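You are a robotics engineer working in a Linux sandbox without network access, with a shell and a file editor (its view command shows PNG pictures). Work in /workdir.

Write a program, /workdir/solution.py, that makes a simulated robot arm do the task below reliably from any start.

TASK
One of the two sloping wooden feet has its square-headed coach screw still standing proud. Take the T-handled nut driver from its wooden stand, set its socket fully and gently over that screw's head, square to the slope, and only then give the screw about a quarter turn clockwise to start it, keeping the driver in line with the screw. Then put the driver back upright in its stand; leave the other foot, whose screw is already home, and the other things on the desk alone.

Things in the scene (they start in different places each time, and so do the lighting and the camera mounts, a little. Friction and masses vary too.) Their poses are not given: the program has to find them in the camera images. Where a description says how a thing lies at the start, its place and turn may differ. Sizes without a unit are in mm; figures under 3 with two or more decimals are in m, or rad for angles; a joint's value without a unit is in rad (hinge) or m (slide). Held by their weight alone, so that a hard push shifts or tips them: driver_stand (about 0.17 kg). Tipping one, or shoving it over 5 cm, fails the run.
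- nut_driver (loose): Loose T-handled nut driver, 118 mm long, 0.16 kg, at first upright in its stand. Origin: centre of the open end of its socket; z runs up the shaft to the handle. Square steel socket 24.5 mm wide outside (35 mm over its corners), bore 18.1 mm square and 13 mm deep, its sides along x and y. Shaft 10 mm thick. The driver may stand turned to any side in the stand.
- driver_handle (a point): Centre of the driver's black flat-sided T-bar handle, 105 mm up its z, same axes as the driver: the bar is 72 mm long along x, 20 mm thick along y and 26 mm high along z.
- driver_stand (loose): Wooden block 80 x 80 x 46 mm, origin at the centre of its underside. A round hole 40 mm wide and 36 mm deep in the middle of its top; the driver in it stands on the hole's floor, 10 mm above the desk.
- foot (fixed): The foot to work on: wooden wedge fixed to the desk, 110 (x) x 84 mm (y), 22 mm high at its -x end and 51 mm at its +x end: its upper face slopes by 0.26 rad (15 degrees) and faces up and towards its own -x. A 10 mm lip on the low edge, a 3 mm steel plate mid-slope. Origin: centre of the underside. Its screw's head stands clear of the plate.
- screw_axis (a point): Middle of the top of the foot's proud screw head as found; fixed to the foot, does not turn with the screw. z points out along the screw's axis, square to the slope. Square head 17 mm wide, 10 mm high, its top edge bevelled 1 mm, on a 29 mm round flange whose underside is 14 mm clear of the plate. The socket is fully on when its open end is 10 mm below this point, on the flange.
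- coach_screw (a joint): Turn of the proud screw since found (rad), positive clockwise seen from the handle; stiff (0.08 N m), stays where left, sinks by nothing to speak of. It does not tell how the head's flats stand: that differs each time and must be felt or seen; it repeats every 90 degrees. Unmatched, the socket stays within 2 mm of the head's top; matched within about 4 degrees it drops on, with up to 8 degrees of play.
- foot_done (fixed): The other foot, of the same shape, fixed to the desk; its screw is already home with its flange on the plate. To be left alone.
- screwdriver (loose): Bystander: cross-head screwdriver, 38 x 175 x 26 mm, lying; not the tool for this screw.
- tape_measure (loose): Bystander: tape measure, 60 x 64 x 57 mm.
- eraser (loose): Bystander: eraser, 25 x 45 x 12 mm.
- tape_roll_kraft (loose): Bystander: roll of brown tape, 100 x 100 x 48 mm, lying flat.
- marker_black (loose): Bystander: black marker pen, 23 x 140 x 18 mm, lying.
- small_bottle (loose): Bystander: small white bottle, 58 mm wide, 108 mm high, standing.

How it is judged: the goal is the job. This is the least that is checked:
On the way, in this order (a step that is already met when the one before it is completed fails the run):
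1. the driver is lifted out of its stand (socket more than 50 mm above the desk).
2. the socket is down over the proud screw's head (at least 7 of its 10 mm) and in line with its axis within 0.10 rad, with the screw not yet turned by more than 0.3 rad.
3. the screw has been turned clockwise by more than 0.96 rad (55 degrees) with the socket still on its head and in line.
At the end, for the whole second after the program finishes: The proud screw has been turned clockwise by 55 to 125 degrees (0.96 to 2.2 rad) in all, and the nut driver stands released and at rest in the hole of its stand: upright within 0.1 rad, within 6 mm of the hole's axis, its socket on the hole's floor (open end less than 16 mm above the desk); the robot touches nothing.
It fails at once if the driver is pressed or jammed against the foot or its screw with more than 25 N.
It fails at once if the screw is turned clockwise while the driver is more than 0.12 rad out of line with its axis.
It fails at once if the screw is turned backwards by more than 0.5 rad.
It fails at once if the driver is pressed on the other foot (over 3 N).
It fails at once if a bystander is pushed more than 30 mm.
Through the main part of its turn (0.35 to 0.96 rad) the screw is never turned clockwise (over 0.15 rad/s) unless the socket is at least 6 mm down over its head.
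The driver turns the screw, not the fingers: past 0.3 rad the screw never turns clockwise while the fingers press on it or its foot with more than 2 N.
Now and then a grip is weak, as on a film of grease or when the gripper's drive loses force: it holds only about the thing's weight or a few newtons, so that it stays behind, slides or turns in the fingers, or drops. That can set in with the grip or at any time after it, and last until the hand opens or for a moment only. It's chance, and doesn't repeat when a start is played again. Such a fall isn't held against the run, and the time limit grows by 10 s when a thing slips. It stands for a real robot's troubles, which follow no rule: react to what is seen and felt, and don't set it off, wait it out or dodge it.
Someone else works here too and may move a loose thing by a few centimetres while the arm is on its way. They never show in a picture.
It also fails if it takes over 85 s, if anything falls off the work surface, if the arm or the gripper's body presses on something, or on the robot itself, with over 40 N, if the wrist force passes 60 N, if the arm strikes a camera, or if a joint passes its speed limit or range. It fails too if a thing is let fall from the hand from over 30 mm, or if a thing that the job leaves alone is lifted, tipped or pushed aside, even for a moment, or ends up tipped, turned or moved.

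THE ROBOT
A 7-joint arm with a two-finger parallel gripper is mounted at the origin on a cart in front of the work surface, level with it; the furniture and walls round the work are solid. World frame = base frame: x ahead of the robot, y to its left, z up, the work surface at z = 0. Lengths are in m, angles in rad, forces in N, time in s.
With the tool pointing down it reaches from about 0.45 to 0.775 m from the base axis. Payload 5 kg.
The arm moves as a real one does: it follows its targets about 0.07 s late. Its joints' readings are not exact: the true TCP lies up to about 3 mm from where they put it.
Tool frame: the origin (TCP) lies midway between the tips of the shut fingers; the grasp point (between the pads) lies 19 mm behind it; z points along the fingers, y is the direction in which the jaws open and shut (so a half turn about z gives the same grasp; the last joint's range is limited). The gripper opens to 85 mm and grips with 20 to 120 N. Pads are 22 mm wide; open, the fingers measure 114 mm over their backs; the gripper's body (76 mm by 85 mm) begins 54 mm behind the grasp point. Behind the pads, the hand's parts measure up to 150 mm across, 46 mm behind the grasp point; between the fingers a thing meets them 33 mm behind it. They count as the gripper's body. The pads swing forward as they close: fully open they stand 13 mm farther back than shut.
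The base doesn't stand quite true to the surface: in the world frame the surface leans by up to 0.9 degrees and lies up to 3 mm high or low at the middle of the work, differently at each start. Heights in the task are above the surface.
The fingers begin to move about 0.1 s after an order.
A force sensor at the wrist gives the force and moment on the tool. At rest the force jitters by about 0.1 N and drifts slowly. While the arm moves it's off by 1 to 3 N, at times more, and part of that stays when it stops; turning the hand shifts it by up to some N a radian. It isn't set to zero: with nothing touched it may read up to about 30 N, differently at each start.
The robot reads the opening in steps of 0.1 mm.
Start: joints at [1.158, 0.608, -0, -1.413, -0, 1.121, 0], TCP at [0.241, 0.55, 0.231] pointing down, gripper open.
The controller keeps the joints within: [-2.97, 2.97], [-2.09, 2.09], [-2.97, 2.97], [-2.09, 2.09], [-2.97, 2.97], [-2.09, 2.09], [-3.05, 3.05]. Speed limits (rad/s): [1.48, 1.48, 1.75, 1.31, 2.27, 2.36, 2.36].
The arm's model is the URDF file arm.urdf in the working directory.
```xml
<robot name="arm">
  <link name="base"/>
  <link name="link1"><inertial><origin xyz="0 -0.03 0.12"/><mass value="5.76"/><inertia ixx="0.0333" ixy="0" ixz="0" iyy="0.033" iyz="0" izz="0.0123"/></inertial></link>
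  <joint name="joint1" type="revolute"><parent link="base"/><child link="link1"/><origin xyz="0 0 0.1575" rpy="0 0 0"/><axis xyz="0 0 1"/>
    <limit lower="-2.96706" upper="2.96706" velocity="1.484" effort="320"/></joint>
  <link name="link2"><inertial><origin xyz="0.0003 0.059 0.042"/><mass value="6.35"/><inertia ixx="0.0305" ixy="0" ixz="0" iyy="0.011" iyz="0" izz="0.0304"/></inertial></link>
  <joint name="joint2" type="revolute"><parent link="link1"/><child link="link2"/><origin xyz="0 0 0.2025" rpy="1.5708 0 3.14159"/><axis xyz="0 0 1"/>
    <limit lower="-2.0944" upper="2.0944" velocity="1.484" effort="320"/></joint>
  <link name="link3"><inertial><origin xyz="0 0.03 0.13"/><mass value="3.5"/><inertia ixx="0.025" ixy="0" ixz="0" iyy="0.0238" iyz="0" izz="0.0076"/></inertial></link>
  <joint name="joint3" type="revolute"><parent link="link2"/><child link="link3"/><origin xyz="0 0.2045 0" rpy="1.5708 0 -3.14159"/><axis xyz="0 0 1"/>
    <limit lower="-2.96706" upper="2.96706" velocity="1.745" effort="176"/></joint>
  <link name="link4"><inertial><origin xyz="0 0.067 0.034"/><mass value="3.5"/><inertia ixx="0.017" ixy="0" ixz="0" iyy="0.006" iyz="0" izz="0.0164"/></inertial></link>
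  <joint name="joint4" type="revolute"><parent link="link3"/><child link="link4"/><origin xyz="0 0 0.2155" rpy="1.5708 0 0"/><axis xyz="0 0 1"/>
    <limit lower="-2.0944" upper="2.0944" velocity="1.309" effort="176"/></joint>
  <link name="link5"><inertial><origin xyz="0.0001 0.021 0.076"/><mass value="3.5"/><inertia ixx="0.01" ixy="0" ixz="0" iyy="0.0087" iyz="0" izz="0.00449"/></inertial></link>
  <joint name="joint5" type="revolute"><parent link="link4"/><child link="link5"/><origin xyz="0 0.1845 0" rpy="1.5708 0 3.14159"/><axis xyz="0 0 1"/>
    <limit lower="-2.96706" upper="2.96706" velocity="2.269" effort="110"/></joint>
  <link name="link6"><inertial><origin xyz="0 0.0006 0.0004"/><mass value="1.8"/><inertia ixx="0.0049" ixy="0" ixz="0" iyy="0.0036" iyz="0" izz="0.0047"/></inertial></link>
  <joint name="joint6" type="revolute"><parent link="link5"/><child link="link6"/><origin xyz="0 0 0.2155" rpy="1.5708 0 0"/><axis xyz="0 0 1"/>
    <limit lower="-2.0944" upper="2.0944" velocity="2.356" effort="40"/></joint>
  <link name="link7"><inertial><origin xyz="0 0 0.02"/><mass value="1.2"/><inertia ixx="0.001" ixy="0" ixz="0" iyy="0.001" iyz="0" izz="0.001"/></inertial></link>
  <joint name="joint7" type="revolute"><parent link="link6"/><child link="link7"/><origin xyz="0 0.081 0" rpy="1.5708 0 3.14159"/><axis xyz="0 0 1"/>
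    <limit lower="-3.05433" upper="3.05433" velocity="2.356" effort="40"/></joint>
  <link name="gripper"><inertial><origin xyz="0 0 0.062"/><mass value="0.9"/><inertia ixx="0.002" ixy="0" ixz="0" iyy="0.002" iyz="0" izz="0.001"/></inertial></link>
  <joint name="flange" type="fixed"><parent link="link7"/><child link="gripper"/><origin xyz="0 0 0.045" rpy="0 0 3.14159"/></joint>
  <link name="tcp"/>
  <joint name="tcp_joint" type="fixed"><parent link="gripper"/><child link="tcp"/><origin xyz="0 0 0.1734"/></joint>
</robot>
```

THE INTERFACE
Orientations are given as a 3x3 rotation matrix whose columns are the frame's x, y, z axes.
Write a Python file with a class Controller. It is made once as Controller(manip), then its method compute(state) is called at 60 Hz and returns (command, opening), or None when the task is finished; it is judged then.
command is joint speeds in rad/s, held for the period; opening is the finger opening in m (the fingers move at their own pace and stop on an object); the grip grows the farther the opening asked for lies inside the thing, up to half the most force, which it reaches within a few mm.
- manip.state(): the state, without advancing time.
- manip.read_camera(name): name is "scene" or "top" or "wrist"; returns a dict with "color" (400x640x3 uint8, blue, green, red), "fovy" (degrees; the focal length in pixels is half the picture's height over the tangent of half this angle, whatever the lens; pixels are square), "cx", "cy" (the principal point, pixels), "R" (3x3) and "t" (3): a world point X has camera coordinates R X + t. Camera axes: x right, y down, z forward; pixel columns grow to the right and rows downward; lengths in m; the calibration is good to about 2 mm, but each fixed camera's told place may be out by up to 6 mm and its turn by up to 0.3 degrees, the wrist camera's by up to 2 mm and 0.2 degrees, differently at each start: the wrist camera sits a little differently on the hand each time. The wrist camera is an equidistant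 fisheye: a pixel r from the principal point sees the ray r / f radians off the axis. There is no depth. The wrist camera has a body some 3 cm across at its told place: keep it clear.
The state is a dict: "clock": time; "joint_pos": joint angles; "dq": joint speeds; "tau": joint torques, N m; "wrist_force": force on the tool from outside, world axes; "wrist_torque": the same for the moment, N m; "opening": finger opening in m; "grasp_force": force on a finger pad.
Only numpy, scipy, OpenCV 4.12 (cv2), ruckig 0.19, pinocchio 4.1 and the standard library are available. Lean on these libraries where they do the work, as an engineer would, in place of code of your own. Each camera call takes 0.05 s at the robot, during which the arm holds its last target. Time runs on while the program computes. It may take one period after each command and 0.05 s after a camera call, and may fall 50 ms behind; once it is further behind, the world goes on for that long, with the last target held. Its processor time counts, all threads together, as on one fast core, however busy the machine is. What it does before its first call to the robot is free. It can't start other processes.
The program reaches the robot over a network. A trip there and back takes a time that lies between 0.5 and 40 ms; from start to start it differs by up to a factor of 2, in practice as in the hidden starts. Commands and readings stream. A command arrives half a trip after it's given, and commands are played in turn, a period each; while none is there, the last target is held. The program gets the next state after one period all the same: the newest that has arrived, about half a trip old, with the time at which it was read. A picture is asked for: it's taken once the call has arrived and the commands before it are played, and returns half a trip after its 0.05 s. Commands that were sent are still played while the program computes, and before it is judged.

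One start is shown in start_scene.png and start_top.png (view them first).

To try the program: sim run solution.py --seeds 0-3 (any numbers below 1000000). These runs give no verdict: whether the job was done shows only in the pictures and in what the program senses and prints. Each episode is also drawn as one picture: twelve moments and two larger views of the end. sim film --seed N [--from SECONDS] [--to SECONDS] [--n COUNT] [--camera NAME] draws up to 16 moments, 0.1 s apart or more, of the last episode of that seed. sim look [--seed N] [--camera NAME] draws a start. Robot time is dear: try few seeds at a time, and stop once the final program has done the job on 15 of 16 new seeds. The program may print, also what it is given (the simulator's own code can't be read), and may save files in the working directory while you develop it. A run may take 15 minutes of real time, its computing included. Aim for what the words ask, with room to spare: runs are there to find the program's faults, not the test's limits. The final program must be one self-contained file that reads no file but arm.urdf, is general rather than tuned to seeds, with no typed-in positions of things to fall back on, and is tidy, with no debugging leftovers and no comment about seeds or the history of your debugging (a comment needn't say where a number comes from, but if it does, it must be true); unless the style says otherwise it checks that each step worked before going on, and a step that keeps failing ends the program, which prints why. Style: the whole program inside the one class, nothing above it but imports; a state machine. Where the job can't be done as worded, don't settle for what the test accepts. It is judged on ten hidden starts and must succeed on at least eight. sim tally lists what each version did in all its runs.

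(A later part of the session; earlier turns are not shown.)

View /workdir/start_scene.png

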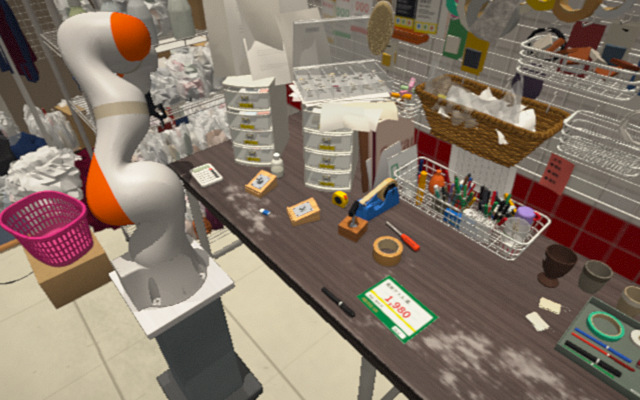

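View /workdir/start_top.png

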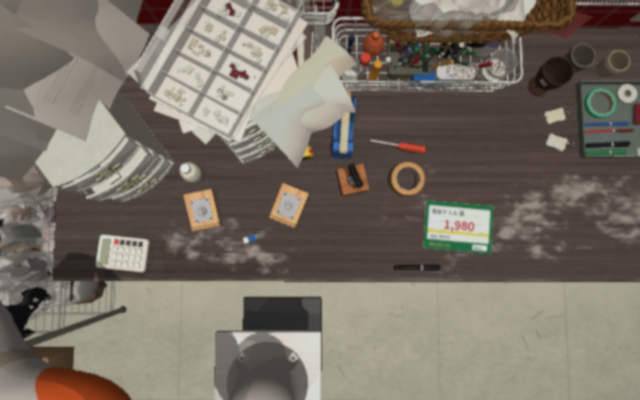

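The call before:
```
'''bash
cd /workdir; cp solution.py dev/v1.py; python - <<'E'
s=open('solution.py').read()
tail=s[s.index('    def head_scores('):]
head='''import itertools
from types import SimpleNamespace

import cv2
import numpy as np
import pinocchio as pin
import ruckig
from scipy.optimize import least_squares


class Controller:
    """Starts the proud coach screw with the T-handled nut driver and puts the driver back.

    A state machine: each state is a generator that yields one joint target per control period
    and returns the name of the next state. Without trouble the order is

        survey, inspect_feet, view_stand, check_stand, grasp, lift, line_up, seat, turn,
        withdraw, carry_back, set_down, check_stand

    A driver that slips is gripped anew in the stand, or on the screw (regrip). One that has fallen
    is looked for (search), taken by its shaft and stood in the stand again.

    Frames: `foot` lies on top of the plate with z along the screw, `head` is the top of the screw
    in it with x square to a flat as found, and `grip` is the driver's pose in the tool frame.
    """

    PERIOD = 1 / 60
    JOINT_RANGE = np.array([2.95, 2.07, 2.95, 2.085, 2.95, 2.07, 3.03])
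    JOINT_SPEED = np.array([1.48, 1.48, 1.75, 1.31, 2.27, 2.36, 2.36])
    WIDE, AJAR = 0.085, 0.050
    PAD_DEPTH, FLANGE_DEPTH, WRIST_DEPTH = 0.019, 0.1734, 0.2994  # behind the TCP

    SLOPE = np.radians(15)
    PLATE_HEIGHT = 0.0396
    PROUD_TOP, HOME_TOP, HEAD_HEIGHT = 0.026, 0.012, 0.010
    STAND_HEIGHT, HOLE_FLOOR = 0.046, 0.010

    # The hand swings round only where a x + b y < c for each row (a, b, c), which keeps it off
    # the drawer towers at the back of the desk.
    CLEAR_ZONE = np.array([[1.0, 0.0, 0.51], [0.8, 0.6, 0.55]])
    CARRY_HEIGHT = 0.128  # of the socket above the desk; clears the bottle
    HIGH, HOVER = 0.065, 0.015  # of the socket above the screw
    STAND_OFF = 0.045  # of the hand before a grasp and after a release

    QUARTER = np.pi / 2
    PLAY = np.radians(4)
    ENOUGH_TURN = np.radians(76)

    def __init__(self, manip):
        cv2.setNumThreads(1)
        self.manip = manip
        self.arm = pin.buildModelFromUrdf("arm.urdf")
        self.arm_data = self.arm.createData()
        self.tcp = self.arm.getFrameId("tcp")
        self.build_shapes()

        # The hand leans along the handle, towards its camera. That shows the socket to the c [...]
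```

View /workdir/d/a.png

```text
d/run_10103.pkl True [ 0.541 -0.266  0.846] [-0.09   0.146  0.032] old [ 0.218  0.121 -0.214] [ 0.002  0.005 -0.153]
     search False [ 0.002 -0.005 -0.184] [ 0.117 -0.019  0.269] [ 0.01   0.009 -0.006] 1.29
     28/0.5 (z2 27/1.8 p2 28/0.4) 28/0.4 (z2 27/2.3 p2 28/0.8) 28/0.2 (z2 27/2.1 p2 28/0.7) 27/0.8 (z2 27/2.7 p2 28/1.3) [ 0.148  0.005 -0.564] [-0.018 -0.125  0.013] 27/0.6 (z2 27/2.4 p2 28/0.9)
d/run_15070.pkl True [-0.235 -0.086 -0.944] [ 0.046  0.021 -0.041] old [ 0.279 -0.011  0.038] [-0.003 -0.001 -0.263]
     search False [-0.008  0.006  0.165] [-0.114  0.018 -0.319] [-0.009 -0.027  0.006] 1.43
     28/0.4 (z2 28/2.0 p2 27/0.5) 28/0.5 (z2 28/1.8 p2 27/0.6) 28/0.3 (z2 28/2.1 p2 27/0.6) 28/0.3 (z2 28/2.2 p2 27/0.8) [ 0.336 -0.036  0.403] [ 0.014  0.021 -0.012] 28/0.3 (z2 28/2.2 p2 27/0.7)
d/run_1984.pkl True [ 0.216 -0.051 -1.182] [ 0.058 -0.398 -0.031] old [ 0.007  0.241 -0.166] [-0.001 -0.003 -0.552]
     search False [0.002 0.005 0.017] [-0.969  0.182 -2.429] [-0.101 -0.159  0.053] 1.45
     27/0.7 (z2 27/1.8 p2 28/0.8) 28/0.3 (z2 27/2.2 p2 28/0.8) 28/0.4 (z2 27/2.1 p2 28/0.7) 28/0.7 (z2 27/2.2 p2 28/0.8) [ 0.428 -0.243  0.807] [ 0.017 -0.01  -0.003] 27/0.4 (z2 27/2.3 p2 28/1.0)
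d/run_223.pkl True [ 0.296  0.298 -0.404] [ 0.063 -0.133 -0.021] old [ 0.107  0.302 -0.197] [ 0.007 -0.    -0.307]
     search False [ 0.007  0.006 -0.199] [-0.068  0.009 -0.18 ] [-0.007 -0.03   0.004] 1.38
     28/0.7 (z2 27/1.5 p2 28/0.7) 28/0.4 (z2 27/1.6 p2 28/0.4) 28/0.4 (z2 27/2.1 p2 28/0.6) 28/0.4 (z2 27/2.6 p2 28/1.2) [0.197 0.023 0.145] [ 0.048  0.018 -0.024] 28/0.6 (z2 27/2.4 p2 28/1.1)
d/run_3047.pkl True [ 0.881 -0.069 -0.286] [ 0.036 -0.401 -0.032] old [ 0.114  0.079 -0.136] [ 0.005 -0.002 -0.069]
     search False [ 0.006 -0.009  0.092] [-0.919  0.177 -2.314] [-0.088 -0.136  0.046] 1.37
     28/0.4 (z2 27/2.0 p2 27/0.5) 28/0.5 (z2 27/1.6 p2 27/0.5) 28/0.3 (z2 27/1.9 p2 27/0.6) 28/0.3 (z2 27/2.7 p2 27/0.9) [ 0.35  -0.141  0.608] [-0.004  0.079 -0.004] 28/0.4 (z2 27/2.5 p2 27/1.0)
d/run_3113.pkl True [-0.053  0.11   0.019] [0.051 0.169 0.   ] old [-0.008  1.099 -0.345] [ 0.011  0.003 -2.222]
     search False [-0.005  0.007  0.017] [-0.382  0.038 -0.992] [-0.034 -0.067  0.018] 1.43
     28/0.8 (z2 27/1.6 p2 28/0.8) 28/0.3 (z2 27/2.4 p2 28/0.9) 28/0.7 (z2 27/1.7 p2 28/0.7) 28/0.6 (z2 27/2.2 p2 28/0.8) [-0.107  0.023 -0.374] [ 0.066 -0.056 -0.026] 28/0.7 (z2 27/2.3 p2 28/0.9)
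d/run_3607.pkl True [ 0.633 -0.491  0.13 ] [-0.075 -0.097  0.025] old [ 0.187  0.066 -0.155] [ 0.001  0.    -0.212]
     search False [-0.003 -0.002 -0.189] [ 0.106 -0.02   0.251] [ 0.006  0.005 -0.004] 1.51
     28/0.6 (z2 27/1.6 p2 28/0.6) 28/0.6 (z2 27/1.7 p2 28/0.6) 28/0.3 (z2 27/2.0 p2 28/0.6) 28/0.4 (z2 27/2.0 p2 28/0.7) [-0.097 -0.004 -0.362] [ 0.006 -0.058 -0.006] 28/0.4 (z2 27/2.5 p2 28/0.9)
d/run_4273.pkl True [ 0.781 -0.106 -0.952] [ 0.013 -0.695 -0.016] old [-0.18  -0.029 -0.02 ] [-0.002 -0.01  -0.006]
     search False [-0.006  0.003  0.059] [ 0.171 -0.035  0.426] [ 0.013  0.034 -0.007] 1.5
     27/0.7 (z2 27/1.9 p2 28/0.8) 27/0.2 (z2 27/1.8 p2 28/0.3) 27/0.4 (z2 27/2.1 p2 28/0.6) 27/0.4 (z2 27/2.3 p2 28/0.8) [ 0.401 -0.238  0.931] [0.002 0.075 0.003] 27/0.5 (z2 27/2.4 p2 26/0.9)
d/run_496.pkl True [ 1.002 -0.272  0.059] [-0.094 -0.355  0.026] old [ 0.19   0.12  -0.153] [ 0.007 -0.001 -0.187]
     search True [ 0.002 -0.002  0.199] [22.152  0.256  3.643] [  0.091 -11.04   -0.035] 0.03
     27/0.5 (z2 27/2.0 p2 28/0.7) 27/0.3 (z2 27/1.6 p2 28/0.5) 27/0.4 (z2 27/2.0 p2 28/0.6) 27/0.5 (z2 27/2.9 p2 28/1.3) [0.257 0.096 0.071] [ 0.01  -0.007 -0.009] 27/0.4 (z2 27/2.6 p2 28/0.9)
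d/run_5120.pkl True [ 0.441 -0.167 -0.039] [ 0.029 -0.215 -0.023] old [ 0.147 -0.194  0.07 ] [-0.01  -0.002  0.417]
     search False [0.008 0.004 0.06 ] [-0.389  0.057 -1.011] [-0.029 -0.065  0.022] 1.33
     28/1.0 (z2 27/1.9 p2 28/0.9) 28/0.3 (z2 27/1.9 p2 28/0.5) 28/0.6 (z2 27/2.1 p2 28/0.7) 28/0.6 (z2 27/2.2 p2 28/0.9) [-0.008 -0.115 -0.127] [ 0.017 -0.021 -0.018] 28/0.6 (z2 27/2.3 p2 28/1.2)
d/run_6089.pkl True [ 0.223 -0.082 -1.069] [ 0.064 -0.387 -0.031] old [-0.137  1.057 -0.331] [ 0.008  0.001 -1.771]
     search False [ 0.003 -0.002 -0.146] [-0.644  0.128 -1.574] [-0.035 -0.078  0.027] 1.49
     28/0.8 (z2 27/1.8 p2 28/0.9) 28/0.3 (z2 27/1.7 p2 28/0.6) 28/0.5 (z2 27/2.8 p2 28/1.3) [ 0.372 -0.09   0.422] [ 0.021  0.059 -0.009] 28/0.6 (z2 27/2.9 p2 28/1.3)
d/run_6768.pkl True [ 0.388 -0.484 -0.021] [-0.085 -0.203  0.005] old [ 0.185 -0.114  0.261] [-0.022 -0.006  0.048]
     search False [ 0.004  0.001 -0.076] [-0.041  0.005 -0.095] [-0.005 -0.002  0.002] 1.45
     28/0.5 (z2 27/1.8 p2 28/0.6) 28/0.4 (z2 27/2.2 p2 28/0.7) 28/0.4 (z2 27/2.3 p2 28/0.8) 28/0.4 (z2 27/2.1 p2 28/0.8) [ 0.133 -0.091 -0.1  ] [ 0.002 -0.06  -0.009] 28/0.5 (z2 27/2.2 p2 28/0.8)
d/run_6853.pkl True [ 0.815 -0.136 -0.396] [ 0.067 -0.415 -0.029] old [ 0.05   0.117 -0.282] [ 0.008  0.001 -0.365]
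     search True [-0.     0.008  0.174] [12.422 -0.03  -4.621] [-0.125 -7.584  0.04 ] 0.04
     27/0.7 (z2 27/1.8 p2 28/0.7) 27/0.4 (z2 27/1.9 p2 28/0.5) 27/0.5 (z2 27/2.3 p2 28/0.7) 27/0.5 (z2 27/2.4 p2 28/0.9) [-0.045 -0.024 -0.125] [ 0.031  0.078 -0.015] 27/0.6 (z2 27/2.4 p2 28/1.0)
```

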